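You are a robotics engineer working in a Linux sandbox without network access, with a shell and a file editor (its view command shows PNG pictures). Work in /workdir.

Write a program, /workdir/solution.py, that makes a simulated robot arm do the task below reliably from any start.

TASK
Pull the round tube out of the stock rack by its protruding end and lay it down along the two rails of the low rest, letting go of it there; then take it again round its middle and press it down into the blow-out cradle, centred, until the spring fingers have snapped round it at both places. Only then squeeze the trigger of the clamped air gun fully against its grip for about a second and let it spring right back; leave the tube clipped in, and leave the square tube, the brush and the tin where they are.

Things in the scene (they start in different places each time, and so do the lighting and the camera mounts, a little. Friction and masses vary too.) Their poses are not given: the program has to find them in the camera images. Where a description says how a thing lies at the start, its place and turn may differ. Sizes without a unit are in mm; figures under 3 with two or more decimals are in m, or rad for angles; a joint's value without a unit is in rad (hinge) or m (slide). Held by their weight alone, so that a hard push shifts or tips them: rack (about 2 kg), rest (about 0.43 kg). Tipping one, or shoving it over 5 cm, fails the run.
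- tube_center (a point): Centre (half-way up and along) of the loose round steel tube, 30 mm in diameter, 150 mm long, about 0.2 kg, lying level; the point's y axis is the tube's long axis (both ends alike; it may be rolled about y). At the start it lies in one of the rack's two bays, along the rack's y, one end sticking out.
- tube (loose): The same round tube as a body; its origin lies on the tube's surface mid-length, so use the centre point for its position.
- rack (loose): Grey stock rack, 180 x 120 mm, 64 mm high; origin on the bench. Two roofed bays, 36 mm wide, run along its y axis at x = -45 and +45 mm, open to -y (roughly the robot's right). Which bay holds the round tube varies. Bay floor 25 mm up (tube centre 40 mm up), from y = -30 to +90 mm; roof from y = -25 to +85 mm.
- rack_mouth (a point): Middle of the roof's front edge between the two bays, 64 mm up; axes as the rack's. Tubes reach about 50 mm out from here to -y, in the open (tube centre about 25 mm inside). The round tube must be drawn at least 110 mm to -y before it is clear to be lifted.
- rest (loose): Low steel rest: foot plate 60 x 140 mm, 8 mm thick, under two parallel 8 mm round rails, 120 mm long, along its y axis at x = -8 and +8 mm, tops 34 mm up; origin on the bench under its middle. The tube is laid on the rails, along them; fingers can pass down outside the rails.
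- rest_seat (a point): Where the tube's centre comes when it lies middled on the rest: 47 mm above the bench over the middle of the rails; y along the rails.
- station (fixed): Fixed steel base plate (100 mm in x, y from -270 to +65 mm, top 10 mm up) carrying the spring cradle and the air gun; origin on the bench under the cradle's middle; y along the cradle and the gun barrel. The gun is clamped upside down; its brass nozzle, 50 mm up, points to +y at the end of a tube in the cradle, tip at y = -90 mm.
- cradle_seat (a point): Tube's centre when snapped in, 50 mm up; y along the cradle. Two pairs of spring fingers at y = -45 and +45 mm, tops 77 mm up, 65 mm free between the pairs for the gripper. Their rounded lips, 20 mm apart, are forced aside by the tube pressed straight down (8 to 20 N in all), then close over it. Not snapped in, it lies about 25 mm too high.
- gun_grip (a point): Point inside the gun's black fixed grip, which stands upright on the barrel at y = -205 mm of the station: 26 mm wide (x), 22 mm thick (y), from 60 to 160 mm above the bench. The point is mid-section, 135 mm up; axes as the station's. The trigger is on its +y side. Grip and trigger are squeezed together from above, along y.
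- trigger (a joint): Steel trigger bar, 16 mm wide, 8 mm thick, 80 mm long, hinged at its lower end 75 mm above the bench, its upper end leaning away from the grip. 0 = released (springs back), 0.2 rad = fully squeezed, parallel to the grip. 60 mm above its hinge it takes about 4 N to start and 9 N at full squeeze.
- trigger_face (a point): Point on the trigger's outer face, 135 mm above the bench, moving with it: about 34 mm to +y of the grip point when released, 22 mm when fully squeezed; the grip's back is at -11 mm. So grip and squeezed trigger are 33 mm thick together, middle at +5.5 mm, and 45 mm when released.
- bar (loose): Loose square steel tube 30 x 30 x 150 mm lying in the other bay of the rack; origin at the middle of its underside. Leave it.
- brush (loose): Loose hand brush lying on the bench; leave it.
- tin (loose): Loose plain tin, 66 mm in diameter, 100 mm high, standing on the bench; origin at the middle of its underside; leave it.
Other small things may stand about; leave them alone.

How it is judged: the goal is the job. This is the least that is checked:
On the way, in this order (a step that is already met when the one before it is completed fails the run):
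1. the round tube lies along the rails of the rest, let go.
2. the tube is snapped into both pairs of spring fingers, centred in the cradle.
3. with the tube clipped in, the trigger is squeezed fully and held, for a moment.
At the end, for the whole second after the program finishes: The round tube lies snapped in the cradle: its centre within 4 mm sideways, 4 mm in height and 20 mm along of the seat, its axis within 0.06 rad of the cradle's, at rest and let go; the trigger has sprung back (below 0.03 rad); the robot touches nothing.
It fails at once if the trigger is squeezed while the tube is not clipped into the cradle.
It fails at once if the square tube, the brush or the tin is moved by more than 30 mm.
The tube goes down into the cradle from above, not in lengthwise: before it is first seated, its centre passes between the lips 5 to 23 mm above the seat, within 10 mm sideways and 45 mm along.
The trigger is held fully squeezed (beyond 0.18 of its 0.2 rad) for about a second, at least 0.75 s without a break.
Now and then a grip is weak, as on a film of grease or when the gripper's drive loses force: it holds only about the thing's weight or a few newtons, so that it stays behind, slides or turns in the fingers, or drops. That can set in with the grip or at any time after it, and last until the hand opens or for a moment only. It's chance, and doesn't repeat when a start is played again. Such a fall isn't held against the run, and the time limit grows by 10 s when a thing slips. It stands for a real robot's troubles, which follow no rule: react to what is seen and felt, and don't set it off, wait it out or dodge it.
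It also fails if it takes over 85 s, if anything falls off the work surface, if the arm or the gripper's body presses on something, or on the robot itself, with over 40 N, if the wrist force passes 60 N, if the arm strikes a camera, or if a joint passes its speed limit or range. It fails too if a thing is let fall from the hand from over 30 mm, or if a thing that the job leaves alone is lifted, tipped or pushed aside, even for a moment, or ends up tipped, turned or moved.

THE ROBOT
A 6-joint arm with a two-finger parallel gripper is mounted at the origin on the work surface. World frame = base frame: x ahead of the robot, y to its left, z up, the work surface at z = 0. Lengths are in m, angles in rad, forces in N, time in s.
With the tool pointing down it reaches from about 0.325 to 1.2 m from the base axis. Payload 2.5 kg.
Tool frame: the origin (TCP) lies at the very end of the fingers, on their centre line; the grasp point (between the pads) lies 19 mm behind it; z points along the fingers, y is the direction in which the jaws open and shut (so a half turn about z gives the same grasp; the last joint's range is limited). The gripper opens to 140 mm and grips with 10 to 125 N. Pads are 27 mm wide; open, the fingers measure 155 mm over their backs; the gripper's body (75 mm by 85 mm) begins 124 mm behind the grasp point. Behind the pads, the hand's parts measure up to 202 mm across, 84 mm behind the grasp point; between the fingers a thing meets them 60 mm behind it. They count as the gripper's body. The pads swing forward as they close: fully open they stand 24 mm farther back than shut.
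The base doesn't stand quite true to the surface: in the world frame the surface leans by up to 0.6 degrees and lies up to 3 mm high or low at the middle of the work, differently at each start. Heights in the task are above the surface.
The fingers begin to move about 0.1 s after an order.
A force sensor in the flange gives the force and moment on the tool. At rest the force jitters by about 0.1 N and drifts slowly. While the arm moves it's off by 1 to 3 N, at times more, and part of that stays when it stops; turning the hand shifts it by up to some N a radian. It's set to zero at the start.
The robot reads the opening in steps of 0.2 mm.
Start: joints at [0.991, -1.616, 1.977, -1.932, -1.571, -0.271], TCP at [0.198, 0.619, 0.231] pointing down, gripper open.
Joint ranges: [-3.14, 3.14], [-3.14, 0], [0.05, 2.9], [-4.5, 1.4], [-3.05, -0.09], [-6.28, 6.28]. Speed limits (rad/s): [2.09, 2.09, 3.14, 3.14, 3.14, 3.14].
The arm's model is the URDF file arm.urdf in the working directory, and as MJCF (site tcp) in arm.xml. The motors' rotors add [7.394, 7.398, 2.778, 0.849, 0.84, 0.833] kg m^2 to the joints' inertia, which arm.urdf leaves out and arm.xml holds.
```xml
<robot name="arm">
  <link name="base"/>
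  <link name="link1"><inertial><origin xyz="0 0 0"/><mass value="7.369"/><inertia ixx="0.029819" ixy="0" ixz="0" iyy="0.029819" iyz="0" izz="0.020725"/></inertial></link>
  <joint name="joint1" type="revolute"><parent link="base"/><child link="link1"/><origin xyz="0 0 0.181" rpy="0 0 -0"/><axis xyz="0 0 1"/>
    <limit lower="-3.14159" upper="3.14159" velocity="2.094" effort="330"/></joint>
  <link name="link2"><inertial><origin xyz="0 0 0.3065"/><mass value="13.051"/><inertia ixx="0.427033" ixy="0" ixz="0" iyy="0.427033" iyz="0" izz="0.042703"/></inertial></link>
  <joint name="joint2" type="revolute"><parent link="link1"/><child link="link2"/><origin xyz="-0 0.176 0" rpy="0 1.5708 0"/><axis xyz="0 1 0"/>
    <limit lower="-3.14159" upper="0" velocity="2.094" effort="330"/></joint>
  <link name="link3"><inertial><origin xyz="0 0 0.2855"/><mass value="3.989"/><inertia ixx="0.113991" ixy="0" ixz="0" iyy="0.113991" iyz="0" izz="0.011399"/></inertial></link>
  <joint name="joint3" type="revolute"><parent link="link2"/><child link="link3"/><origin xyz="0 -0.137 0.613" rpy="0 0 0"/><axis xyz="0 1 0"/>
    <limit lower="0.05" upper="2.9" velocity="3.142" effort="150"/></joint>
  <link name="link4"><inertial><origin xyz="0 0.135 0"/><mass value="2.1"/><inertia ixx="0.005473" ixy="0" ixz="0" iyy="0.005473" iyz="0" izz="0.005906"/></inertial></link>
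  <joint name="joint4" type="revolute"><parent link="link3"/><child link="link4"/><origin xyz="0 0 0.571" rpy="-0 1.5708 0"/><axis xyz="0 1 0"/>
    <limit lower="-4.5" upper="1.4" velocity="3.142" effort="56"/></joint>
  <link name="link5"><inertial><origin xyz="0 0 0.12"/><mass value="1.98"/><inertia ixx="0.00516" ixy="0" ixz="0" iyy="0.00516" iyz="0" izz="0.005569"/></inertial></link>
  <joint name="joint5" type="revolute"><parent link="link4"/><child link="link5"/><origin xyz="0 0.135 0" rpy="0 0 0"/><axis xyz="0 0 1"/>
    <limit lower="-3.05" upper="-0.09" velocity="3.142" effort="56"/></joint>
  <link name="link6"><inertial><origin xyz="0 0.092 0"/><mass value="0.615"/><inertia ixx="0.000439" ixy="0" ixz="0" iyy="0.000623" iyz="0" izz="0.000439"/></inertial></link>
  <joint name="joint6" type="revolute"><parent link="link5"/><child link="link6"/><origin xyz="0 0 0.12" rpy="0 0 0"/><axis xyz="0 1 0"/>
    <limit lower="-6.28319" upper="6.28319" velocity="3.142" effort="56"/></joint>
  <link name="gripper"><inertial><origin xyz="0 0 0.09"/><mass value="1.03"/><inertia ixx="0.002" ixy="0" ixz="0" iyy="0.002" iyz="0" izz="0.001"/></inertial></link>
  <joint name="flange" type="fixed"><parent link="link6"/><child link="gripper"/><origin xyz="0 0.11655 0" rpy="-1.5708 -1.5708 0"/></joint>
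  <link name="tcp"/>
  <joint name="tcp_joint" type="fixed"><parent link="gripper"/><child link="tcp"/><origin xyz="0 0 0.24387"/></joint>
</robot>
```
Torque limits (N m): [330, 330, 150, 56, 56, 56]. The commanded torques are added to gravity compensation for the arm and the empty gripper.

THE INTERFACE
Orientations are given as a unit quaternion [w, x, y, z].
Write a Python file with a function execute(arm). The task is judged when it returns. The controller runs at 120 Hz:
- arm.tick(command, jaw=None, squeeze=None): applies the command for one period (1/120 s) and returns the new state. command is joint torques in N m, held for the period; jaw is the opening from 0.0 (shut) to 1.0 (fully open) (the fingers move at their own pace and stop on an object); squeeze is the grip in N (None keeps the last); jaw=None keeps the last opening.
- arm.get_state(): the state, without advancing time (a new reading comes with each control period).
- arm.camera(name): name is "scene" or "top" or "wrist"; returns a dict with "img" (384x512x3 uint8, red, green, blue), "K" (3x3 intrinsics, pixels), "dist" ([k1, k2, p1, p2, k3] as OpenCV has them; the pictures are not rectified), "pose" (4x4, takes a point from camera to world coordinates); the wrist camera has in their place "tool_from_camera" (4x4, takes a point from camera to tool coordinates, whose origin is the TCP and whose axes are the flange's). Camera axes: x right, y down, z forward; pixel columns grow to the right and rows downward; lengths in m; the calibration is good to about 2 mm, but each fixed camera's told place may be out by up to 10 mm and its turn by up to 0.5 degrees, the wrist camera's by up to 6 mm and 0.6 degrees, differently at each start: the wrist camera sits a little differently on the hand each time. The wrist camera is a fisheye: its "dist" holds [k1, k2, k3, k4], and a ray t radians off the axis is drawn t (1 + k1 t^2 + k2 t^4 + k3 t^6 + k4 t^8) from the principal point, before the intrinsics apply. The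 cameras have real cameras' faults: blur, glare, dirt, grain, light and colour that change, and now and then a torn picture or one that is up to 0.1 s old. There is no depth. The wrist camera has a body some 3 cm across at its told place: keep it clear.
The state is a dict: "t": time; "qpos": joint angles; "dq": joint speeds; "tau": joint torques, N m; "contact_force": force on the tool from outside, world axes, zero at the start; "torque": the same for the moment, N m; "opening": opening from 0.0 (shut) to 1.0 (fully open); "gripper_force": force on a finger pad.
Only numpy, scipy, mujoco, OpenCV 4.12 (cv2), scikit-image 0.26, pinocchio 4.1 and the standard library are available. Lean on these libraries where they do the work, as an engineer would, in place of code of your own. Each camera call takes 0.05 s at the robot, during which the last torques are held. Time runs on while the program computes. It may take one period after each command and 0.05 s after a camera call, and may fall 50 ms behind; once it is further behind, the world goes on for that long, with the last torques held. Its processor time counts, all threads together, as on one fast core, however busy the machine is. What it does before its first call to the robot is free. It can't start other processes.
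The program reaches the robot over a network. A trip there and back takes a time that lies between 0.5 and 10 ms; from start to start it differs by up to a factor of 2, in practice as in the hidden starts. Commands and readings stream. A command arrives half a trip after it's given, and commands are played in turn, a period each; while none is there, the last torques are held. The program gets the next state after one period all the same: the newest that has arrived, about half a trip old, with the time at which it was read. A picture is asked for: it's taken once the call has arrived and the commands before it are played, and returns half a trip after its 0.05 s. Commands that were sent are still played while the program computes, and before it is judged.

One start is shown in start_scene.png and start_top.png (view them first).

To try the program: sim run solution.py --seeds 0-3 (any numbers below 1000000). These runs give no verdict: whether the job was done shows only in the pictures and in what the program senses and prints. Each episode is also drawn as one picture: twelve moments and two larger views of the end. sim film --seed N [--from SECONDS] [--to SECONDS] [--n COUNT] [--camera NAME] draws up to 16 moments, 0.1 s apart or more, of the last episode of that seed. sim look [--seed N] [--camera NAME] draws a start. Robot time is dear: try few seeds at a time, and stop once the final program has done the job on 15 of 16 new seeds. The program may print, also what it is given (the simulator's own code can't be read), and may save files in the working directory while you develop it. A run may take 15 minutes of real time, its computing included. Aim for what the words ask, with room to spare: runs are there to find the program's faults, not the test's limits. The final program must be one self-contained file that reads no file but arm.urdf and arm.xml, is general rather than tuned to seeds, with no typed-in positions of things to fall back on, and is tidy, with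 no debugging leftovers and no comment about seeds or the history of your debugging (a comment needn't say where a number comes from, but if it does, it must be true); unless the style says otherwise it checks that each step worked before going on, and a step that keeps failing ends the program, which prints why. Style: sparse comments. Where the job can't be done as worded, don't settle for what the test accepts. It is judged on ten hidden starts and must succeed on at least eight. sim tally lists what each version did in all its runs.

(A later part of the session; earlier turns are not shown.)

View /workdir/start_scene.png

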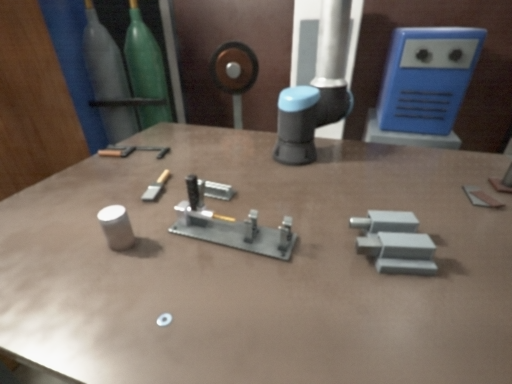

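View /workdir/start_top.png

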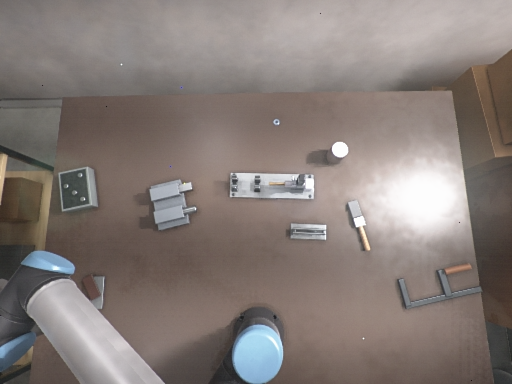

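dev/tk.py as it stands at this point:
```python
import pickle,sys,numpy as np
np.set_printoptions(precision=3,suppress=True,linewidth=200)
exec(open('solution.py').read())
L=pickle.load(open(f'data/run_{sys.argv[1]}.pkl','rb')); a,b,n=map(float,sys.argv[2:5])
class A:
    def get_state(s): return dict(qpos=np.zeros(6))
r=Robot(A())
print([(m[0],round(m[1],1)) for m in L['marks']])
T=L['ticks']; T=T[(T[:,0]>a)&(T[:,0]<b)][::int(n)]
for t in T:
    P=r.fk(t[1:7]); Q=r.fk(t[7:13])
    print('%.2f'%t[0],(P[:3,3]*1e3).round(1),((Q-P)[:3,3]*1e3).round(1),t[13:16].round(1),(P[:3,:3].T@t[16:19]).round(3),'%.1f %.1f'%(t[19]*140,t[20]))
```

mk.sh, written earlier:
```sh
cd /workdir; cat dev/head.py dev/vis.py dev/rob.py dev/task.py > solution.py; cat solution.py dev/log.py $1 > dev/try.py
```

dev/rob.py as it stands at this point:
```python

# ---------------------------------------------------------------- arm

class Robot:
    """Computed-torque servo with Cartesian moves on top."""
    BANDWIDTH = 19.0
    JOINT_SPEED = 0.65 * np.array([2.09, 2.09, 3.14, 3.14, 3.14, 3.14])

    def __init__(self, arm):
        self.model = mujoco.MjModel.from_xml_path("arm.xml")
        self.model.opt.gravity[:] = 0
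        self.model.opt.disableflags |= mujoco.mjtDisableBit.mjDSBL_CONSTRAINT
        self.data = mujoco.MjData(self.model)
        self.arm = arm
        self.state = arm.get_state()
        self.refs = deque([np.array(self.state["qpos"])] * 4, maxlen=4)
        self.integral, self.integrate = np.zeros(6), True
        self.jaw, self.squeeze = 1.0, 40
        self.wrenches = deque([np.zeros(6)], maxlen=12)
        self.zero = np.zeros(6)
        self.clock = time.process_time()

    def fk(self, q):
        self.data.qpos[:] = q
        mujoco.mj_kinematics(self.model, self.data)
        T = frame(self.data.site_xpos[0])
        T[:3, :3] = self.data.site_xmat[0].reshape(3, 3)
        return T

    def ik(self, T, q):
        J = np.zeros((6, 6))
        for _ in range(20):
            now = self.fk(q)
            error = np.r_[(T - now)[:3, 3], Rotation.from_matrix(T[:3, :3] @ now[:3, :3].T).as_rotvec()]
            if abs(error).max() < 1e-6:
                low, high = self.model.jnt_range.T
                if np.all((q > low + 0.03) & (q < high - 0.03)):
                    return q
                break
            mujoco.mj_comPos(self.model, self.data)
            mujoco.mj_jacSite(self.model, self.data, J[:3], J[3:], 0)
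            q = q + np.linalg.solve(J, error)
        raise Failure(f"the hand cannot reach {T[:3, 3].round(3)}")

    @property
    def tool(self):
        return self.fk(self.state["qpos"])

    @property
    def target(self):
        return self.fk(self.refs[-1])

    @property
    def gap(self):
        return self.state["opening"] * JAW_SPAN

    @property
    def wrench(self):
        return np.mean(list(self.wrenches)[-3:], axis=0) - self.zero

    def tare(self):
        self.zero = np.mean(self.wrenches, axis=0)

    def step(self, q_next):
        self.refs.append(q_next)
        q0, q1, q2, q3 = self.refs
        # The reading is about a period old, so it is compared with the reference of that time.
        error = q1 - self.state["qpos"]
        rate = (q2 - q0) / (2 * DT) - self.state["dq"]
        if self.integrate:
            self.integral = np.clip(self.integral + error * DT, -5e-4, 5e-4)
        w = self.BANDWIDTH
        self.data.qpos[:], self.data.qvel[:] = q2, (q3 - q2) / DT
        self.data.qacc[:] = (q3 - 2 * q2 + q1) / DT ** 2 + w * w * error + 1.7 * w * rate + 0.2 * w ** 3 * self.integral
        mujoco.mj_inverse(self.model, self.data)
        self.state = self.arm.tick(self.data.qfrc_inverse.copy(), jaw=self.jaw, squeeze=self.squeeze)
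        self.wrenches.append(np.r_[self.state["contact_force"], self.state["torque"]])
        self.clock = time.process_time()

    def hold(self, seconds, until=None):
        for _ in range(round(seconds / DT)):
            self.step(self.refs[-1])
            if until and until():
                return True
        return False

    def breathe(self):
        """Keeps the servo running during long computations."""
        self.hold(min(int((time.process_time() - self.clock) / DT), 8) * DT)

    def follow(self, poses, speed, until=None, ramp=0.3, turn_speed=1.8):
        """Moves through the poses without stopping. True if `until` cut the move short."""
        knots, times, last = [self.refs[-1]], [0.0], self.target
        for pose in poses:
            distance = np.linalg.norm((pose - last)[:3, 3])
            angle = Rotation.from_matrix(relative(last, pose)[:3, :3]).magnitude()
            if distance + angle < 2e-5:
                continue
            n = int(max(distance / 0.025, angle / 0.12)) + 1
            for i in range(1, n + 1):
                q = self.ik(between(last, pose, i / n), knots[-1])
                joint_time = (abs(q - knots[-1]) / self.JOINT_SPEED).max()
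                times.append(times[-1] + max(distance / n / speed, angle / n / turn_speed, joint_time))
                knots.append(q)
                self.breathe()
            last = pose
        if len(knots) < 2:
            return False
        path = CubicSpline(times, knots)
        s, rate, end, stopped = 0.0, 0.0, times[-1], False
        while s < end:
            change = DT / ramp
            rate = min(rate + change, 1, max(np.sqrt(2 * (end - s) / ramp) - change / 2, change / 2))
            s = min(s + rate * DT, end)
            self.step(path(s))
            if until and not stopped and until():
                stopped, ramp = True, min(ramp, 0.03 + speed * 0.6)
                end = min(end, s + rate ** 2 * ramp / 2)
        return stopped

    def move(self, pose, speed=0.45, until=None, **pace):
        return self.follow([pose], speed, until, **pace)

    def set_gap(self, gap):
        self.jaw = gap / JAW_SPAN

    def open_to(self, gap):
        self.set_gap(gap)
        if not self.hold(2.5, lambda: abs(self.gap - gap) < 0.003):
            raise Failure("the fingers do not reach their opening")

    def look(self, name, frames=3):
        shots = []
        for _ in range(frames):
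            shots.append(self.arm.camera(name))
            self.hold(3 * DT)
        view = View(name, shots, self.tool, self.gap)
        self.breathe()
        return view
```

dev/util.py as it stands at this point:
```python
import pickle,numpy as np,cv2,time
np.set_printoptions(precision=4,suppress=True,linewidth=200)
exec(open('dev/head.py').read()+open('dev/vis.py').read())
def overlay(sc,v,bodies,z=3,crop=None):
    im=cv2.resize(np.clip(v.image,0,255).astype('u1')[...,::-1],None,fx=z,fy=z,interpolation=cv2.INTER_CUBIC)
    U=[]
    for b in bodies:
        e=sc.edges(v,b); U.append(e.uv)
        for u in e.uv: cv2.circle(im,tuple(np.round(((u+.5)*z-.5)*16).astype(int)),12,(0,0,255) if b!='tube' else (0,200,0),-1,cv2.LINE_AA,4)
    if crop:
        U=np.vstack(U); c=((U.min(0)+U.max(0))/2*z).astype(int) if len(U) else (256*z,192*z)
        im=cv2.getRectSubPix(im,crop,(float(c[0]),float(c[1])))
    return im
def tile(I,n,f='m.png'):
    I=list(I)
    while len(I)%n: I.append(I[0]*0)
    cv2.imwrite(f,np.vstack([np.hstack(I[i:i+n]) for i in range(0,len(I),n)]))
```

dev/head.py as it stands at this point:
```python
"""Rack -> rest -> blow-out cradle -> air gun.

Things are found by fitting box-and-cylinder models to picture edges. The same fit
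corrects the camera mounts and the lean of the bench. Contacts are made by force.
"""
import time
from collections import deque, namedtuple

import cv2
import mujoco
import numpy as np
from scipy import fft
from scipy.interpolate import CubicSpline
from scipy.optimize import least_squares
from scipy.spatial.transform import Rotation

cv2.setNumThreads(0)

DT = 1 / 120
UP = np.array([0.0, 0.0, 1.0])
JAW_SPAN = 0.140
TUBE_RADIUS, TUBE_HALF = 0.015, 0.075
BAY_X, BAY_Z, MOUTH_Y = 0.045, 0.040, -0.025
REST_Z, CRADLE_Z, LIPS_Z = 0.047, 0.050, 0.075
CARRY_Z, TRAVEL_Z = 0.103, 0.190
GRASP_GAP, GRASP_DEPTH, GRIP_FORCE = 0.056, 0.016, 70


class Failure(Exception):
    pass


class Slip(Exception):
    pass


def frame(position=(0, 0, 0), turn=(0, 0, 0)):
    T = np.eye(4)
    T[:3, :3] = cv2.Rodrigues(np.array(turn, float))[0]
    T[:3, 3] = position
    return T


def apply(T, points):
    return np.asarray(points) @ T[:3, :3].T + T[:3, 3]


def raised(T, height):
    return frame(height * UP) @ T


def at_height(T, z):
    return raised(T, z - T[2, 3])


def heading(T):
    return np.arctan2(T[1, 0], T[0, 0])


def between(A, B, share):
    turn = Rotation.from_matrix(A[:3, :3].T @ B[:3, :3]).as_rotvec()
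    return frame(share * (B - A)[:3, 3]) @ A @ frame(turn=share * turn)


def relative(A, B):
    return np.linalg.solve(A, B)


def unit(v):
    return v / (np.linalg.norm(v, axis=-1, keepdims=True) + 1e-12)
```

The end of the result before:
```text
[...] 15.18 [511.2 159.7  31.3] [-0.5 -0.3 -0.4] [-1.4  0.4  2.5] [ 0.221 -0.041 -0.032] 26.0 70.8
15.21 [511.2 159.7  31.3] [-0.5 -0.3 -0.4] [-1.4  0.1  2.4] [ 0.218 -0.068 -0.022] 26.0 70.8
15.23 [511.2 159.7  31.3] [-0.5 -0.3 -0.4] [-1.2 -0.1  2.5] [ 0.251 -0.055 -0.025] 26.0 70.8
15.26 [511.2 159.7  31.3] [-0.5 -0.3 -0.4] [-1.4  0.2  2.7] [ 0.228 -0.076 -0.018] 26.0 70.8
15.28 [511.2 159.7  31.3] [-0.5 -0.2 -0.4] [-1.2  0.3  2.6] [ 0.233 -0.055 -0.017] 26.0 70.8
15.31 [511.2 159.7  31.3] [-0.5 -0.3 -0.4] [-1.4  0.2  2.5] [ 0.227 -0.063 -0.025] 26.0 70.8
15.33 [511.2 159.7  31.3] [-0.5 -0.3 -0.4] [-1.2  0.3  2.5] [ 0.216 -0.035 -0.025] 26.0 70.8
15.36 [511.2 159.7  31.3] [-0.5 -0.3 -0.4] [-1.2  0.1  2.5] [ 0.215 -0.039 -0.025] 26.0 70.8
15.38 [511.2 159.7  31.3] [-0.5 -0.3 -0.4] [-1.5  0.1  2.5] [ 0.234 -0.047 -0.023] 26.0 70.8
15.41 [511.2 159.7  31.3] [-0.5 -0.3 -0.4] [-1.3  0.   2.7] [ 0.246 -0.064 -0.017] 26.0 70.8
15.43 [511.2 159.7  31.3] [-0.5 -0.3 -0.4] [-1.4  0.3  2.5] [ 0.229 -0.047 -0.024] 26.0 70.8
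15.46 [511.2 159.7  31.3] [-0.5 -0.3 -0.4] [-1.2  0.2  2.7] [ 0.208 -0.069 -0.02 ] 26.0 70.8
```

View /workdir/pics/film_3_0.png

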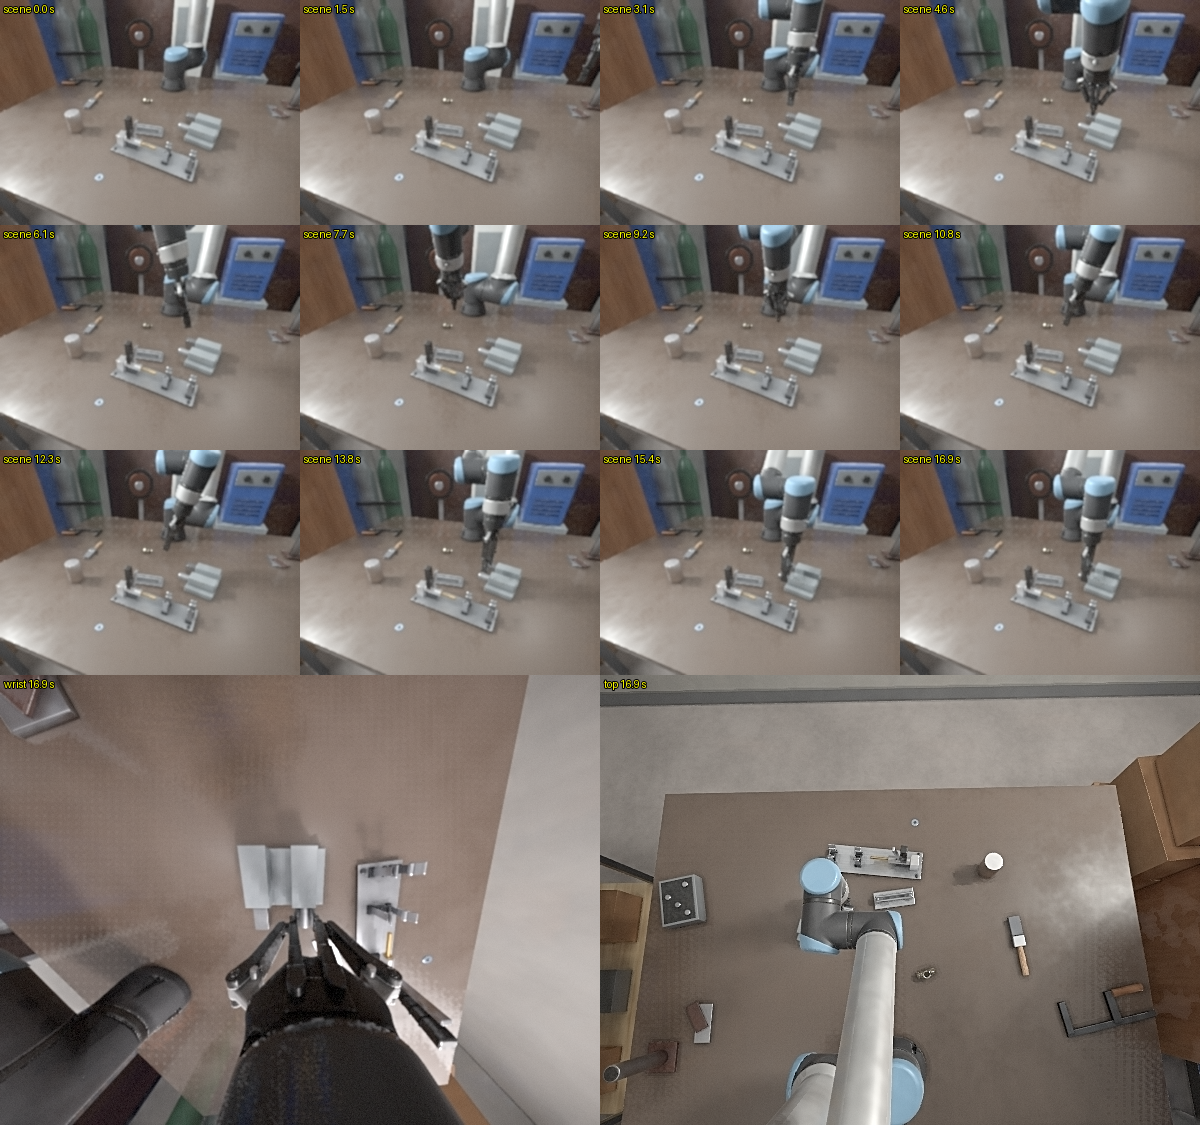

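```bash
cd /workdir; python - <<'E'
s=open('dev/rob.py').read()
s=s.replace('''        return self.state["opening"] * JAW_SPAN
''','''        return self.state["opening"] * JAW_SPAN + self.state["gripper_force"] * FINGER_GIVE
''')
open('dev/rob.py','w').write(s)
s=open('dev/head.py').read()
s=s.replace('JAW_SPAN = 0.140\n','JAW_SPAN = 0.140\nFINGER_GIVE = 5.5e-5  # m per N by which the opening reads low under load\n')
open('dev/head.py','w').write(s)
E
sh dev/mk.sh; time sim run dev/try.py --seeds 0
```

```text
seed 0: ran (40.28 s, 1.14 s of it while the program computed)
  peaks (forces smoothed over 0.04 s; joint_speed as a share of its limit): {'wrist_N': 24.2, 'joint_speed': 0.64}
  printed:
    DBG survey 13.0583 0.3454999309891801 [np.float64(0.69), np.float64(0.61), np.float64(0.6), np.float64(0.5), np.float64(0.51)]
    DBG take 15.5 0.029852881835252046 70.77966973185539 [-0.2  -0.58  2.16 -0.03  0.19  0.02]
    DBG grip 17.86 0.43 [ 0.2 -0.2  0.3] [-0.    -0.007]
    DBG grip 19.88 0.58 [-0.  -0.6 -2.3] [-0.001  0.009]
    DBG lay 21.325 True [-2.51  0.92  6.44  0.32  0.69  0.05] [0.3 0.1 0.4]
    DBG tube 24.08 0.6 [ 0.4 -0.5 -0.2] [ 0.001 -0.005]
    DBG rest
    DBG take 26.3 0.030223331055574117 68.93329191952944 [ 0.21 -0.07  2.66  0.    0.26  0.01]
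    DBG grip 28.67 0.44 [ 0.1 -0.7 -0.6] [-0.001 -0.019]
    DBG press 30.5167 [-6.46  0.16 13.36 -0.03  2.35 -0.04] [-0.1  0.2  0.8]
    DBG tube 33.62 0.47 [-0.1  0.3 -0.8] [-0.002  0.016]
    DBG cradle
    DBG trig 37.4083 0.0333099817429781 34.945122599601746 [-3.74 -2.16  7.71  0.11  0.86  0.08]
    log 153402
seed 0 drawn, picture: /workdir/pics/film_4_0.png
1 run

real	1m26.540s
user	0m0.041s
sys	0m0.004s
```

```bash
cd /workdir; python dev/tk.py 153402 15.3 21.7 9; python dev/tk.py 153402 29.2 31 4;  python dev/tk.py 153402 36.0 38 5
```

View /workdir/pics/film_4_0.png

```text
[('run', 0.0), ('survey', 0.0), ('draw', 13.2), ('take', 13.2), ('move_tube', 15.5), ('check_grip', 17.5), ('lay_on_rest', 17.9), ('carry', 17.9), ('move_tube', 17.9), ('move_tube', 18.6), ('check_grip', 19.5), ('move_tube', 19.9), ('release', 21.3), ('look_for_tube', 22.0), ('take', 24.1), ('press_into_cradle', 26.3), ('carry', 26.3), ('move_tube', 26.3), ('move_tube', 27.0), ('check_grip', 28.3), ('move_tube', 28.7), ('release', 30.6), ('look_for_tube', 31.3), ('squeeze_trigger', 33.6)]
15.31 [511.3 159.7  31.4] [-0.5 -0.3 -0.4] [-0.9 -0.   2.1] [ 0.062 -0.088 -0.006] 26.0 70.7
15.38 [511.3 159.7  31.3] [-0.5 -0.3 -0.4] [-1.6  0.   2.5] [ 0.255 -0.067 -0.033] 26.0 70.8
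15.46 [511.3 159.7  31.3] [-0.5 -0.2 -0.4] [-1.3  0.2  2.9] [ 0.241 -0.064 -0.024] 26.0 70.8
15.53 [511.3 159.7  31.4] [-0.5 -0.2 -0.3] [-1.  -0.   2.1] [ 0.154 -0.042 -0.018] 26.0 70.8
15.61 [510.6 159.8  31.7] [-0.4 -0.2 -0. ] [ 0.1  0.4 -2.5] [-0.051 -0.06   0.005] 26.0 70.3
15.68 [509.  159.4  32.4] [ 0.1 -0.3  0.4] [ 0.3  1.4 -2.6] [0.037 0.021 0.007] 26.0 70.3
15.76 [507.8 156.6  32.5] [ 0.4 -0.7  0.4] [ 0.   1.9 -2.6] [0.08  0.074 0.007] 26.0 70.3
15.83 [507.1 150.8  31.6] [ 0.5 -1.   0.4] [-0.6  0.1 -2. ] [-0.017 -0.091 -0.009] 26.0 70.3
15.91 [506.4 145.3  31.4] [ 0.1 -1.   0.3] [-0.2  1.2 -2. ] [-0.041  0.022 -0.   ] 26.0 70.4
15.98 [505.  140.6  31.6] [ 0.1 -0.9  0.3] [-0.6  1.1 -2.4] [ 0.028 -0.029  0.002] 26.0 70.4
16.06 [503.6 135.5  31.6] [ 0.3 -0.9  0.4] [-0.2  0.5 -2.4] [ 0.031 -0.031  0.002] 26.0 70.4
16.13 [502.4 130.3  31.5] [ 0.3 -0.9  0.4] [-0.6  0.4 -2.4] [-0.008 -0.039 -0.001] 26.0 70.3
16.21 [501.2 125.2  31.5] [ 0.3 -0.9  0.4] [-0.6  0.  -2.4] [ 0.019 -0.041  0.001] 26.0 70.3
16.28 [500.  120.1  31.5] [ 0.3 -0.9  0.4] [-1.   0.5 -2.6] [ 0.016 -0.038  0.004] 26.0 70.3
16.36 [498.7 115.   31.5] [ 0.3 -0.9  0.4] [-0.5  0.  -2.5] [ 0.008 -0.058  0.001] 26.0 70.3
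16.43 [497.5 109.9  31.5] [ 0.3 -0.9  0.4] [-0.9 -0.3 -2.2] [ 0.004 -0.053  0.001] 26.0 70.3
16.51 [496.3 104.8  31.4] [ 0.3 -0.9  0.4] [-0.1  1.1 -2.4] [-0.007 -0.049  0.002] 26.0 70.3
16.58 [495.   99.7  31.4] [ 0.3 -0.9  0.5] [-0.9  0.5 -2.6] [ 0.01  -0.061 -0.004] 26.0 70.3
16.66 [493.8  94.6  31.4] [ 0.3 -0.9  0.4] [-0.9  0.5 -2.2] [ 0.023 -0.075  0.005] 26.0 70.3
16.73 [492.6  89.5  31.4] [ 0.3 -0.9  0.5] [-0.4  1.1 -2. ] [-0.005 -0.072  0.001] 26.0 70.3
16.81 [491.3  84.4  31.4] [ 0.3 -0.9  0.5] [-0.4  0.7 -2.3] [ 0.01  -0.081  0.005] 26.0 70.3
16.88 [490.1  79.3  31.4] [ 0.3 -0.9  0.5] [ 0.3 -0.2 -2. ] [-0.01 -0.11 -0.  ] 26.0 70.3
16.96 [488.9  74.2  31.4] [ 0.3 -0.9  0.5] [-1.1 -0.2 -2.6] [ 0.022 -0.108 -0.011] 26.0 70.3
17.03 [487.7  69.1  31.3] [ 0.3 -0.9  0.5] [-0.7  0.7 -1.2] [ 0.005 -0.073  0.001] 26.0 70.3
17.11 [486.4  64.   31.3] [ 0.3 -0.9  0.5] [-0.6  0.5 -1.5] [-0.    -0.119  0.003] 26.0 70.3
17.18 [485.2  58.9  31.3] [ 0.3 -0.9  0.5] [-1.   0.5 -2.9] [ 0.005 -0.165  0.001] 26.0 70.3
17.26 [484.1  54.5  31.3] [ 0.4 -0.8  0.5] [-0.7 -0.4 -2.9] [-0.001 -0.211 -0.011] 26.0 70.3
17.33 [483.4  51.3  31.3] [ 0.4 -0.6  0.5] [-0.6 -0.2 -3. ] [ 0.004 -0.196  0.003] 26.0 70.3
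17.41 [482.9  49.5  31.3] [ 0.4 -0.4  0.5] [-0.5 -0.6 -2.9] [-0.011 -0.209 -0.012] 26.0 70.3
17.48 [482.8  48.9  31.3] [ 0.5 -0.3  0.5] [-0.9 -0.4 -3. ] [-0.01  -0.15  -0.002] 26.0 70.3
17.56 [482.8  48.8  31.3] [ 0.5 -0.3  0.5] [-1.1 -0.7 -3. ] [ 0.015 -0.144 -0.008] 26.0 70.3
17.74 [482.8  48.9  31.3] [ 0.5 -0.3  0.5] [-1.4 -0.4 -2.8] [ 0.022 -0.146 -0.007] 26.0 70.3
17.82 [482.8  48.9  31.2] [ 0.5 -0.3  0.5] [-1.4 -0.1 -2.8] [ 0.02  -0.132  0.   ] 26.0 70.3
17.89 [482.8  48.9  31.3] [ 0.5 -0.3  0.6] [-1.2  0.3 -4.5] [ 0.074 -0.156 -0.011] 26.0 70.3
17.97 [482.8  48.9  33.2] [ 0.5 -0.3  0.9] [-0.6  0.5 -3.1] [ 0.009 -0.112 -0.01 ] 26.0 70.3
18.04 [482.8  48.8  37.9] [ 0.5 -0.3  1.2] [-0.2  0.5 -3.4] [-0.014 -0.099  0.004] 26.0 70.3
18.12 [482.8  48.8  45.3] [ 0.5 -0.3  1.5] [-0.2  0.6 -4.2] [-0.015 -0.121  0.011] 26.0 70.3
18.19 [482.9  48.8  55.6] [ 0.4 -0.3  1.8] [-1.6 -1.2 -2.8] [-0.033 -0.124  0.001] 26.0 70.3
18.27 [482.9  48.8  66.8] [ 0.4 -0.3  1.9] [-0.3  0.  -3.4] [-0.004 -0.12   0.001] 26.0 70.3
18.34 [483.   48.8  77.7] [ 0.3 -0.3  1.7] [-1.  -0.2 -1.7] [ 0.023 -0.142 -0.005] 26.0 70.3
18.42 [483.   48.8  86.2] [ 0.3 -0.2  1.4] [-1.3  0.3 -1.3] [ 0.025 -0.105  0.   ] 26.0 70.3
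18.49 [483.   48.8  91.8] [ 0.3 -0.3  1.1] [-0.5  0.4 -1.7] [ 0.014 -0.101  0.003] 26.0 70.3
18.57 [483.   48.8  94.7] [ 0.4 -0.3  0.7] [-0.7  0.5 -1.5] [ 0.022 -0.119  0.01 ] 26.0 70.3
18.64 [483.2  48.4  95.1] [ 0.5 -0.4  0.5] [-1.6  1.5 -2.5] [0.17  0.03  0.004] 26.0 70.3
18.72 [485.2  45.6  95.1] [ 0.8 -0.8  0.5] [-2.   1.2 -2.6] [ 0.206  0.002 -0.008] 26.0 70.3
18.79 [489.3  40.   95.1] [ 1.1 -1.2  0.6] [-1.4  1.6 -1.9] [0.174 0.04  0.005] 26.0 70.3
18.87 [495.4  31.5  95.1] [ 1.3 -1.5  0.5] [-1.9  2.  -2.9] [ 0.158  0.025 -0.004] 26.0 70.3
18.94 [503.6  20.1  95.1] [ 1.5 -1.9  0.5] [-1.6  1.8 -2.8] [0.161 0.028 0.003] 26.0 70.3
19.02 [513.9   5.9  95. ] [ 1.7 -2.2  0.5] [-0.9 -1.2 -3.3] [-0.062 -0.206 -0.002] 26.0 70.3
19.09 [524.9  -9.3  95. ] [ 1.7 -2.2  0.5] [-2.3 -0.3 -3.4] [ 0.041 -0.103  0.001] 26.0 70.3
19.17 [535.  -23.3  95. ] [ 1.5 -1.9  0.5] [-2.  -0.5 -2.2] [-0.015 -0.235  0.007] 26.0 70.3
19.24 [543.1 -34.6  95. ] [ 1.2 -1.5  0.5] [-3.1 -0.3 -2.2] [-0.024 -0.284 -0.01 ] 26.0 70.3
19.32 [549.1 -43.   95. ] [ 0.9 -1.1  0.5] [-2.3 -1.3 -2.7] [-0.017 -0.291 -0.004] 26.0 70.3
19.39 [553.1 -48.5  95. ] [ 0.7 -0.8  0.5] [-2.  -0.6 -2.8] [-0.013 -0.28  -0.003] 26.0 70.3
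19.47 [555.  -51.2  95. ] [ 0.4 -0.4  0.5] [-2.2 -0.5 -2.4] [-0.026 -0.282 -0.001] 26.0 70.3
19.54 [555.3 -51.5  95. ] [ 0.3 -0.3  0.5] [-2.5  0.6 -2.2] [ 0.076 -0.075  0.001] 26.0 70.3
19.67 [555.3 -51.5  94.9] [ 0.3 -0.3  0.6] [-2.6  0.9 -2.2] [ 0.075 -0.095 -0.004] 26.0 70.3
19.80 [555.2 -51.4  95. ] [ 0.4 -0.4  0.5] [-2.4  1.  -2.1] [ 0.068 -0.088  0.002] 26.0 70.3
19.88 [555.2 -51.5  94.9] [ 0.4 -0.3  0.5] [-2.6  0.6 -2.2] [ 0.074 -0.099 -0.002] 26.0 70.3
19.95 [555.3 -51.5  93.9] [ 0.3 -0.3  0.3] [-2.9  0.  -1.3] [ 0.08  -0.103 -0.004] 26.0 70.3
20.02 [555.3 -51.5  90.7] [ 0.3 -0.3  0. ] [-2.4  0.3 -1.6] [ 0.054 -0.094  0.004] 26.0 70.3
20.10 [555.2 -51.5  85.2] [ 0.4 -0.3 -0.2] [-2.5 -0.7 -1.6] [ 0.082 -0.116  0.   ] 26.0 70.3
20.18 [555.2 -51.5  77.5] [ 0.4 -0.3 -0.5] [-2.5 -0.3 -1.1] [ 0.084 -0.098  0.001] 26.0 70.3
20.25 [555.2 -51.4  68.6] [ 0.4 -0.4 -0.6] [-2.7  0.2 -2.6] [ 0.069 -0.1   -0.006] 26.0 70.3
20.32 [555.1 -51.4  59.7] [ 0.4 -0.4 -0.5] [-2.3  0.3 -3.2] [ 0.076 -0.125 -0.005] 26.0 70.3
20.40 [555.1 -51.4  52.6] [ 0.4 -0.4 -0.2] [-2.5  0.2 -2.6] [ 0.075 -0.122 -0.009] 26.0 70.3
20.48 [555.2 -51.4  47.8] [ 0.4 -0.4  0.1] [-2.1  0.3 -3.2] [ 0.048 -0.113 -0.004] 26.0 70.3
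20.55 [555.2 -51.5  45.1] [ 0.4 -0.3  0.3] [-2.4 -0.2 -3.4] [ 0.072 -0.141 -0.006] 26.0 70.3
20.62 [555.2 -51.5  44.6] [ 0.4 -0.3  0.5] [-2.3  0.5 -2.6] [ 0.067 -0.119 -0.005] 26.0 70.3
20.70 [555.2 -51.5  44.6] [ 0.4 -0.3  0.5] [-2.3  0.4 -2.5] [ 0.057 -0.106 -0.   ] 26.0 70.3
20.77 [555.2 -51.5  44.6] [ 0.3 -0.3  0.5] [-2.4  0.4 -2.2] [ 0.061 -0.094 -0.   ] 26.0 70.3
20.85 [555.3 -51.5  43.8] [ 0.3 -0.3  0.4] [-2.4 -0.1 -1.9] [ 0.041 -0.115  0.002] 26.0 70.3
20.93 [555.3 -51.5  42.7] [ 0.3 -0.3  0.3] [-3.2  0.2 -3.2] [ 0.077 -0.101 -0.002] 26.0 70.3
21.00 [555.3 -51.5  41.6] [ 0.4 -0.3  0.4] [-2.9  0.1 -2.1] [ 0.07  -0.114 -0.003] 26.0 70.3
21.07 [555.3 -51.5  40.5] [ 0.4 -0.3  0.4] [-2.4  0.1 -2.3] [ 0.086 -0.115  0.001] 26.0 70.3
21.15 [555.3 -51.5  39.4] [ 0.4 -0.3  0.4] [-2.3  0.2 -2.1] [ 0.057 -0.128  0.002] 26.0 70.3
21.23 [555.3 -51.5  38.2] [ 0.4 -0.3  0.4] [-2.2  0.1 -1.7] [ 0.078 -0.093  0.004] 26.0 70.3
21.30 [555.6 -51.6  37.4] [ 0.  -0.2  0.1] [-7.2  2.2  9.7] [ 1.461  0.577 -0.071] 26.0 71.5
21.38 [555.8 -51.7  37.5] [-0.2 -0.2 -0.1] [-3.2  0.7  2.1] [ 0.129  0.016 -0.023] 26.0 70.6
21.45 [555.8 -51.6  37.5] [-0.1 -0.2 -0. ] [-3.1  0.6 -0.9] [ 0.134 -0.013  0.002] 30.0 2.9
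21.52 [555.7 -51.6  37.4] [-0.1 -0.2  0.2] [-3.4  1.  -1.9] [0.135 0.032 0.006] 45.3 0.0
21.60 [555.8 -51.6  40.6] [-0.2 -0.2  0.6] [-2.3  0.3 -1.5] [ 0.083  0.004 -0.009] 46.0 0.0
21.68 [555.9 -51.7  48.4] [-0.2 -0.2  1.2] [-2.8  0.4 -1.8] [ 0.077  0.008 -0.006] 46.0 0.0
[('run', 0.0), ('survey', 0.0), ('draw', 13.2), ('take', 13.2), ('move_tube', 15.5), ('check_grip', 17.5), ('lay_on_rest', 17.9), ('carry', 17.9), ('move_tube', 17.9), ('move_tube', 18.6), ('check_grip', 19.5), ('move_tube', 19.9), ('release', 21.3), ('look_for_tube', 22.0), ('take', 24.1), ('press_into_cradle', 26.3), ('carry', 26.3), ('move_tube', 26.3), ('move_tube', 27.0), ('check_grip', 28.3), ('move_tube', 28.7), ('release', 30.6), ('look_for_tube', 31.3), ('squeeze_trigger', 33.6)]
29.21 [698.  163.7  69.8] [ 0.5 -0.3  0.6] [-1.4 -0.1 -3. ] [ 0.014 -0.024 -0.001] 26.4 68.5
29.24 [698.  163.7  69.5] [ 0.5 -0.3  0.7] [-1.4  0.1 -3.1] [ 0.04  -0.013 -0.011] 26.4 68.5
29.27 [698.1 163.7  69.5] [ 0.5 -0.3  0.7] [-1.2  0.2 -2.7] [ 0.027  0.003 -0.   ] 26.4 68.5
29.31 [698.1 163.7  69.5] [ 0.5 -0.3  0.7] [-1.3  0.3 -2.4] [ 0.036 -0.011 -0.01 ] 26.4 68.5
29.34 [698.1 163.7  69.5] [ 0.5 -0.3  0.7] [-1.3  0.3 -2.4] [ 0.04  -0.004 -0.011] 26.4 68.5
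29.38 [698.1 163.7  69.4] [ 0.4 -0.3  0.6] [-1.4  0.3 -2.1] [ 0.02   0.01  -0.005] 26.4 68.5
29.41 [698.1 163.7  69.1] [ 0.4 -0.3  0.6] [-1.3 -0.1 -1.9] [ 0.009  0.009 -0.001] 26.4 68.5
29.44 [698.1 163.7  68.4] [ 0.4 -0.3  0.5] [-1.2  0.3 -1.9] [ 0.015 -0.013 -0.003] 26.4 68.5
29.48 [698.1 163.7  67.4] [ 0.4 -0.3  0.4] [-0.8  0.3 -2.8] [ 0.011 -0.017 -0.003] 26.4 68.5
29.51 [698.1 163.7  66.4] [ 0.5 -0.3  0.4] [-1.7  0.7 -2.5] [ 0.032  0.    -0.01 ] 26.4 68.5
29.54 [698.1 163.7  65.4] [ 0.5 -0.3  0.4] [-1.9  1.2 -2.5] [0.044 0.013 0.006] 26.4 68.5
29.57 [698.1 163.7  64.4] [ 0.5 -0.3  0.4] [-2.   0.7 -2.5] [0.038 0.014 0.003] 26.4 68.5
29.61 [698.2 163.6  63.5] [ 0.4 -0.3  0.3] [-0.8  0.9 -0.1] [-0.182  0.006  0.051] 26.4 68.8
29.64 [698.5 163.6  62.7] [ 0.1 -0.2  0.1] [-1.   0.4  1.1] [ 0.05  -0.018 -0.002] 26.4 68.9
29.68 [698.7 163.6  62. ] [-0.2 -0.2 -0.2] [-1.2  0.3  1.5] [ 0.066 -0.025  0.002] 26.4 68.9
29.71 [698.9 163.6  61.1] [-0.3 -0.2 -0.3] [-0.9  0.4  1.2] [ 0.068 -0.013  0.002] 26.4 68.9
29.74 [698.9 163.6  60.2] [-0.4 -0.2 -0.4] [-0.9  0.9  1.3] [ 0.092 -0.003  0.001] 26.4 68.8
29.77 [698.9 163.6  59.2] [-0.4 -0.2 -0.4] [-2.1  1.2  1.2] [ 0.119 -0.004  0.001] 26.4 68.8
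29.81 [698.9 163.6  58.2] [-0.4 -0.2 -0.4] [-1.6  1.4  0.8] [0.112 0.014 0.01 ] 26.4 68.8
29.84 [698.8 163.6  57.2] [-0.3 -0.3 -0.3] [-1.4  0.3  0.5] [ 0.1   -0.004 -0.   ] 26.4 68.8
29.88 [698.8 163.6  56.1] [-0.2 -0.3 -0.3] [-1.6  1.2  0. ] [0.1   0.024 0.004] 26.4 68.7
29.91 [698.7 163.6  55. ] [-0.2 -0.3 -0.2] [-1.4  0.8 -0.8] [ 0.091 -0.005  0.003] 26.4 68.7
29.94 [698.6 163.6  53.9] [-0.1 -0.3 -0.1] [-1.3  0.5 -0.8] [ 0.07  -0.015  0.007] 26.4 68.7
29.98 [698.6 163.6  52.9] [-0.  -0.3 -0.1] [-1.   0.9 -0.8] [ 0.055 -0.007 -0.007] 26.4 68.6
30.01 [698.5 163.7  51.8] [ 0.  -0.3 -0. ] [-0.9  0.5 -1.3] [0.05  0.003 0.004] 26.4 68.6
30.04 [698.4 163.7  50.8] [ 0.1 -0.3  0. ] [-1.1 -0.3 -1.3] [ 0.031 -0.01   0.003] 26.4 68.6
30.07 [698.4 163.7  49.7] [ 0.1 -0.3  0.1] [-1.  -0.  -1.3] [ 0.028 -0.008 -0.002] 26.4 68.6
30.11 [698.3 163.7  48.7] [ 0.2 -0.3  0.2] [-1.6 -0.  -1.7] [0.035 0.005 0.004] 26.4 68.5
30.14 [698.3 163.7  47.6] [ 0.3 -0.3  0.2] [-1.1  0.6 -1.2] [0.014 0.008 0.02 ] 26.4 68.5
30.18 [698.2 163.7  46.5] [ 0.3 -0.3  0.3] [-0.7  0.5 -1.9] [0.008 0.014 0.005] 26.4 68.5
30.21 [698.1 163.7  45.5] [ 0.4 -0.3  0.3] [-1.4  0.  -2.6] [ 0.01   0.004 -0.004] 26.4 68.5
30.24 [698.1 163.7  44.4] [ 0.4 -0.3  0.4] [-1.   0.4 -3.1] [-0.001  0.02   0.003] 26.4 68.5
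30.27 [698.  163.7  43.4] [ 0.5 -0.3  0.4] [-0.8  0.3 -3.1] [-0.028  0.001  0.007] 26.4 68.5
30.31 [698.  163.7  42.4] [ 0.5 -0.3  0.5] [-0.5  0.2 -3.2] [-0.045  0.006  0.006] 26.4 68.5
30.34 [697.9 163.7  41.3] [ 0.6 -0.3  0.5] [-0.6  0.4 -3.9] [-0.057  0.015  0.009] 26.4 68.5
30.38 [697.9 163.7  40.3] [ 0.6 -0.3  0.6] [-0.5  0.7 -4.4] [-0.048  0.017  0.004] 26.4 68.5
30.41 [697.8 163.7  39.2] [ 0.7 -0.3  0.6] [-0.5  0.1 -3.9] [-0.043  0.007 -0.005] 26.4 68.5
30.44 [697.9 163.6  38.2] [ 0.7 -0.3  0.6] [-1.  -0.1  4.2] [-0.224 -0.128 -0.021] 26.4 69.6
30.48 [698.6 163.6  37.9] [-0.  -0.2 -0.1] [-15.1  -0.1  25.2] [ 5.141 -0.732  0.053] 26.4 71.4
30.51 [698.5 163.6  38. ] [ 0.  -0.2 -0.6] [-7.5  0.4 10.5] [ 2.221 -0.303  0.039] 26.4 69.9
30.54 [698.3 163.6  38.1] [ 0.2 -0.2 -0.6] [-0.9 -0.3 -1.3] [-0.087 -0.226  0.014] 26.4 68.7
30.57 [698.2 163.6  38.1] [ 0.2 -0.1 -0.3] [-0.6 -0.8 -3.2] [-0.238 -0.292 -0.03 ] 26.4 68.5
30.61 [698.3 163.6  38.1] [ 0.1 -0.  -0.1] [-1.5  0.1  2.1] [ 0.214 -0.099  0.049] 26.4 69.0
30.64 [698.4 163.6  38. ] [ 0.1 -0.  -0. ] [-4.5 -0.3  4.7] [ 1.225 -0.422  0.026] 26.4 69.3
30.68 [698.3 163.6  38.1] [ 0.1 -0.  -0. ] [-2.6 -0.2  2.7] [ 0.538 -0.281  0.031] 26.4 69.2
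30.71 [698.3 163.6  38.1] [ 0.1 -0.  -0. ] [-2.8  0.   2.8] [ 0.588 -0.207  0.026] 26.4 69.2
30.74 [698.2 163.7  37.8] [ 0.2 -0.1  0.2] [-2.1  0.7 -0.2] [ 0.113 -0.007 -0.007] 32.3 0.0
30.77 [698.2 163.7  37.8] [ 0.2 -0.1  0.3] [-1.3  0.5  0.1] [ 0.053 -0.005 -0.004] 40.4 0.0
30.81 [698.3 163.8  37.8] [ 0.1 -0.2  0.4] [-1.6  0.5 -1.5] [0.053 0.003 0.002] 45.3 0.0
30.84 [698.4 163.8  38.7] [ 0.1 -0.2  0.5] [-0.9  0.5 -1.3] [ 0.026 -0.     0.005] 46.0 0.0
30.88 [698.5 163.8  40.5] [-0.  -0.2  0.7] [-1.9  0.1 -1.1] [ 0.063  0.001 -0.015] 46.0 0.0
30.91 [698.6 163.8  43.1] [-0.1 -0.2  0.9] [-1.5 -0.1 -1.4] [0.036 0.002 0.002] 46.0 0.0
30.94 [698.6 163.8  46.7] [-0.1 -0.3  1.2] [-1.7 -0.4 -0.6] [ 0.035 -0.018 -0.004] 46.0 0.0
30.98 [698.7 163.8  51.2] [-0.2 -0.3  1.4] [-1.3  0.1 -1.1] [ 0.021 -0.008 -0.005] 46.0 0.0
[('run', 0.0), ('survey', 0.0), ('draw', 13.2), ('take', 13.2), ('move_tube', 15.5), ('check_grip', 17.5), ('lay_on_rest', 17.9), ('carry', 17.9), ('move_tube', 17.9), ('move_tube', 18.6), ('check_grip', 19.5), ('move_tube', 19.9), ('release', 21.3), ('look_for_tube', 22.0), ('take', 24.1), ('press_into_cradle', 26.3), ('carry', 26.3), ('move_tube', 26.3), ('move_tube', 27.0), ('check_grip', 28.3), ('move_tube', 28.7), ('release', 30.6), ('look_for_tube', 31.3), ('squeeze_trigger', 33.6)]
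36.01 [674.9 -35.1 127.1] [ 0.   0.1 -0.5] [ 4.4 -5.4  0.3] [-0.156  0.183  0.062] 85.0 0.0
36.05 [675.  -35.1 124.9] [-0.   0.1 -0.4] [ 4.8 -5.3 -0.1] [-0.167  0.193  0.062] 85.0 0.0
36.09 [675.  -35.1 123.3] [-0.   0.2 -0.3] [ 4.6 -5.1 -0.2] [-0.161  0.19   0.061] 85.0 0.0
36.13 [675.  -35.1 122.3] [-0.   0.2 -0.2] [ 4.3 -5.4 -0.3] [-0.163  0.184  0.064] 85.0 0.0
36.17 [675.  -35.1 121.8] [-0.   0.2 -0.1] [ 4.9 -5.3 -0.2] [-0.167  0.207  0.064] 85.0 0.0
36.22 [675.  -35.1 121.7] [-0.1  0.2 -0. ] [ 5.  -5.2  0.2] [-0.152  0.21   0.058] 85.0 0.0
36.26 [675.  -35.1 121.7] [-0.1  0.2 -0. ] [ 4.9 -5.2  0. ] [-0.161  0.199  0.061] 85.0 0.0
36.30 [675.  -35.1 121.7] [-0.1  0.2 -0. ] [ 5.1 -5.1 -0. ] [-0.155  0.216  0.058] 82.6 0.0
36.34 [675.  -35.1 121.7] [-0.1  0.2 -0. ] [ 5.1 -5.2 -0. ] [-0.165  0.203  0.057] 72.9 0.0
36.38 [675.  -35.  121.7] [-0.1  0.1 -0. ] [ 4.6 -3.   3.1] [1.017 0.102 0.056] 62.8 2.1
36.42 [675.3 -34.5 122. ] [-0.4 -0.4 -0.3] [ 4.  -0.2  5. ] [ 1.598 -0.064  0.039] 52.4 2.6
36.47 [675.7 -33.8 122.3] [-0.8 -1.1 -0.6] [4.3 0.9 6.2] [ 1.911 -0.164  0.031] 42.0 3.0
36.51 [675.7 -35.1 122.8] [-0.8  0.2 -1.1] [ -9.5 -49.1   3.2] [-14.19   -2.939   0.055] 32.6 28.9
36.55 [675.5 -36.1 122.9] [-0.6  1.2 -1.2] [ 3.9 -3.  10.7] [ 1.741 -0.215 -0.007] 31.4 34.1
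36.59 [675.5 -36.  123. ] [-0.6  1.1 -1.2] [ 3.2 -7.4  6.1] [ 0.282 -0.107 -0.024] 31.4 34.5
36.63 [675.6 -36.  123. ] [-0.6  1.1 -1.2] [ 0.1 -9.6  8.3] [-0.7   -0.998 -0.01 ] 31.4 35.3
36.67 [675.6 -36.  123. ] [-0.6  1.1 -1.2] [ 1.8 -8.4  7. ] [-0.227 -0.506 -0.012] 31.4 34.8
36.72 [675.6 -36.  123. ] [-0.6  1.1 -1.2] [ 1.2 -8.7  7.5] [-0.354 -0.61  -0.008] 31.4 34.9
36.76 [675.6 -36.  123. ] [-0.6  1.1 -1.2] [ 1.4 -8.5  7.6] [-0.303 -0.631 -0.014] 31.4 34.9
36.80 [675.6 -36.  123. ] [-0.6  1.1 -1.2] [ 1.4 -8.6  7. ] [-0.314 -0.584 -0.021] 31.4 34.9
36.84 [675.6 -36.  123. ] [-0.6  1.1 -1.2] [ 1.2 -8.6  7.1] [-0.288 -0.629 -0.003] 31.4 34.9
36.88 [675.6 -36.  122.9] [-0.6  1.1 -1.2] [ 1.2 -8.4  7.7] [-0.326 -0.643 -0.013] 31.4 34.9
36.92 [675.6 -36.  123. ] [-0.6  1.1 -1.2] [ 1.5 -8.6  7.1] [-0.319 -0.541 -0.018] 31.4 34.9
36.97 [675.6 -36.  123. ] [-0.6  1.1 -1.2] [ 1.4 -8.8  7.3] [-0.372 -0.556 -0.028] 31.4 35.0
37.01 [675.6 -36.  123. ] [-0.6  1.1 -1.2] [ 1.4 -8.5  7.2] [-0.334 -0.633 -0.012] 31.4 35.0
37.05 [675.6 -36.  123. ] [-0.6  1.1 -1.2] [ 1.5 -8.6  7.1] [-0.34  -0.556 -0.02 ] 31.4 35.0
37.09 [675.6 -36.  123. ] [-0.6  1.1 -1.2] [ 1.4 -8.4  7.7] [-0.3   -0.595 -0.028] 31.4 34.9
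37.13 [675.6 -36.  123. ] [-0.6  1.1 -1.2] [ 1.4 -8.7  7.4] [-0.363 -0.614 -0.025] 31.4 35.0
37.17 [675.6 -36.  123. ] [-0.6  1.1 -1.2] [ 1.3 -8.7  7.8] [-0.346 -0.63  -0.018] 31.4 35.0
37.22 [675.6 -36.  123. ] [-0.6  1.1 -1.2] [ 1.5 -8.6  7.5] [-0.303 -0.615 -0.013] 31.4 34.9
37.26 [675.6 -36.  123. ] [-0.6  1.1 -1.2] [ 1.3 -8.6  7.9] [-0.331 -0.662 -0.018] 31.4 34.9
37.30 [675.6 -36.  123. ] [-0.6  1.1 -1.2] [ 1.8 -8.8  7.5] [-0.309 -0.487 -0.021] 31.4 34.9
37.34 [675.6 -36.  123. ] [-0.6  1.1 -1.2] [ 1.4 -8.7  7.6] [-0.331 -0.606 -0.006] 31.4 34.9
37.38 [675.6 -36.  123. ] [-0.6  1.1 -1.2] [ 1.5 -8.8  7.5] [-0.33  -0.572 -0.016] 31.4 34.9
37.42 [675.6 -36.  123. ] [-0.6  1.1 -1.2] [ 1.6 -9.   7.3] [-0.39  -0.548 -0.015] 31.4 35.0
37.47 [675.6 -36.  123. ] [-0.6  1.1 -1.2] [ 1.4 -8.4  7.7] [-0.306 -0.628 -0.005] 31.4 34.9
37.51 [675.6 -36.  123. ] [-0.6  1.1 -1.2] [ 1.4 -8.8  7.5] [-0.322 -0.634 -0.006] 31.4 34.9
37.55 [675.4 -35.  122.4] [-0.4  0.1 -0.7] [ 7.6 -1.  -5. ] [1.422 0.963 0.116] 39.4 2.6
37.59 [675.2 -34.  121.7] [-0.2 -0.9 -0. ] [ 6.  -1.8 -4.2] [0.958 0.453 0.079] 49.6 1.8
37.63 [675.  -33.6 121.3] [-0.  -1.3  0.4] [ 5.1 -3.3 -3. ] [0.564 0.251 0.07 ] 59.9 1.2
37.67 [674.9 -33.9 121.3] [ 0.1 -1.   0.4] [ 4.1 -5.9  0.1] [-0.173  0.161  0.057] 70.3 0.0
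37.72 [674.9 -34.4 121.5] [ 0.  -0.6  0.2] [ 4.2 -5.9  0.3] [-0.199  0.164  0.063] 80.9 0.0
37.76 [674.9 -34.7 122. ] [ 0.  -0.2  0.3] [ 4.3 -6.1 -0.7] [-0.21   0.193  0.064] 84.7 0.0
37.80 [675.  -34.9 123.8] [-0.   0.   0.5] [ 4.1 -4.8 -1.3] [-0.16  0.18  0.06] 85.0 0.0
37.84 [675. -35. 127.] [-0.1  0.1  0.8] [ 4.4 -5.7 -1.3] [-0.182  0.194  0.076] 85.0 0.0
37.88 [675.  -35.1 131.6] [-0.1  0.1  1.1] [ 3.6 -5.5 -0.9] [-0.18   0.178  0.053] 85.0 0.0
37.92 [675.  -35.1 137.7] [-0.1  0.2  1.4] [ 4.8 -5.8 -1.9] [-0.17   0.185  0.07 ] 85.0 0.0
37.97 [675.1 -35.1 145.2] [-0.1  0.2  1.7] [ 4.8 -5.2 -2. ] [-0.179  0.181  0.058] 85.0 0.0
```

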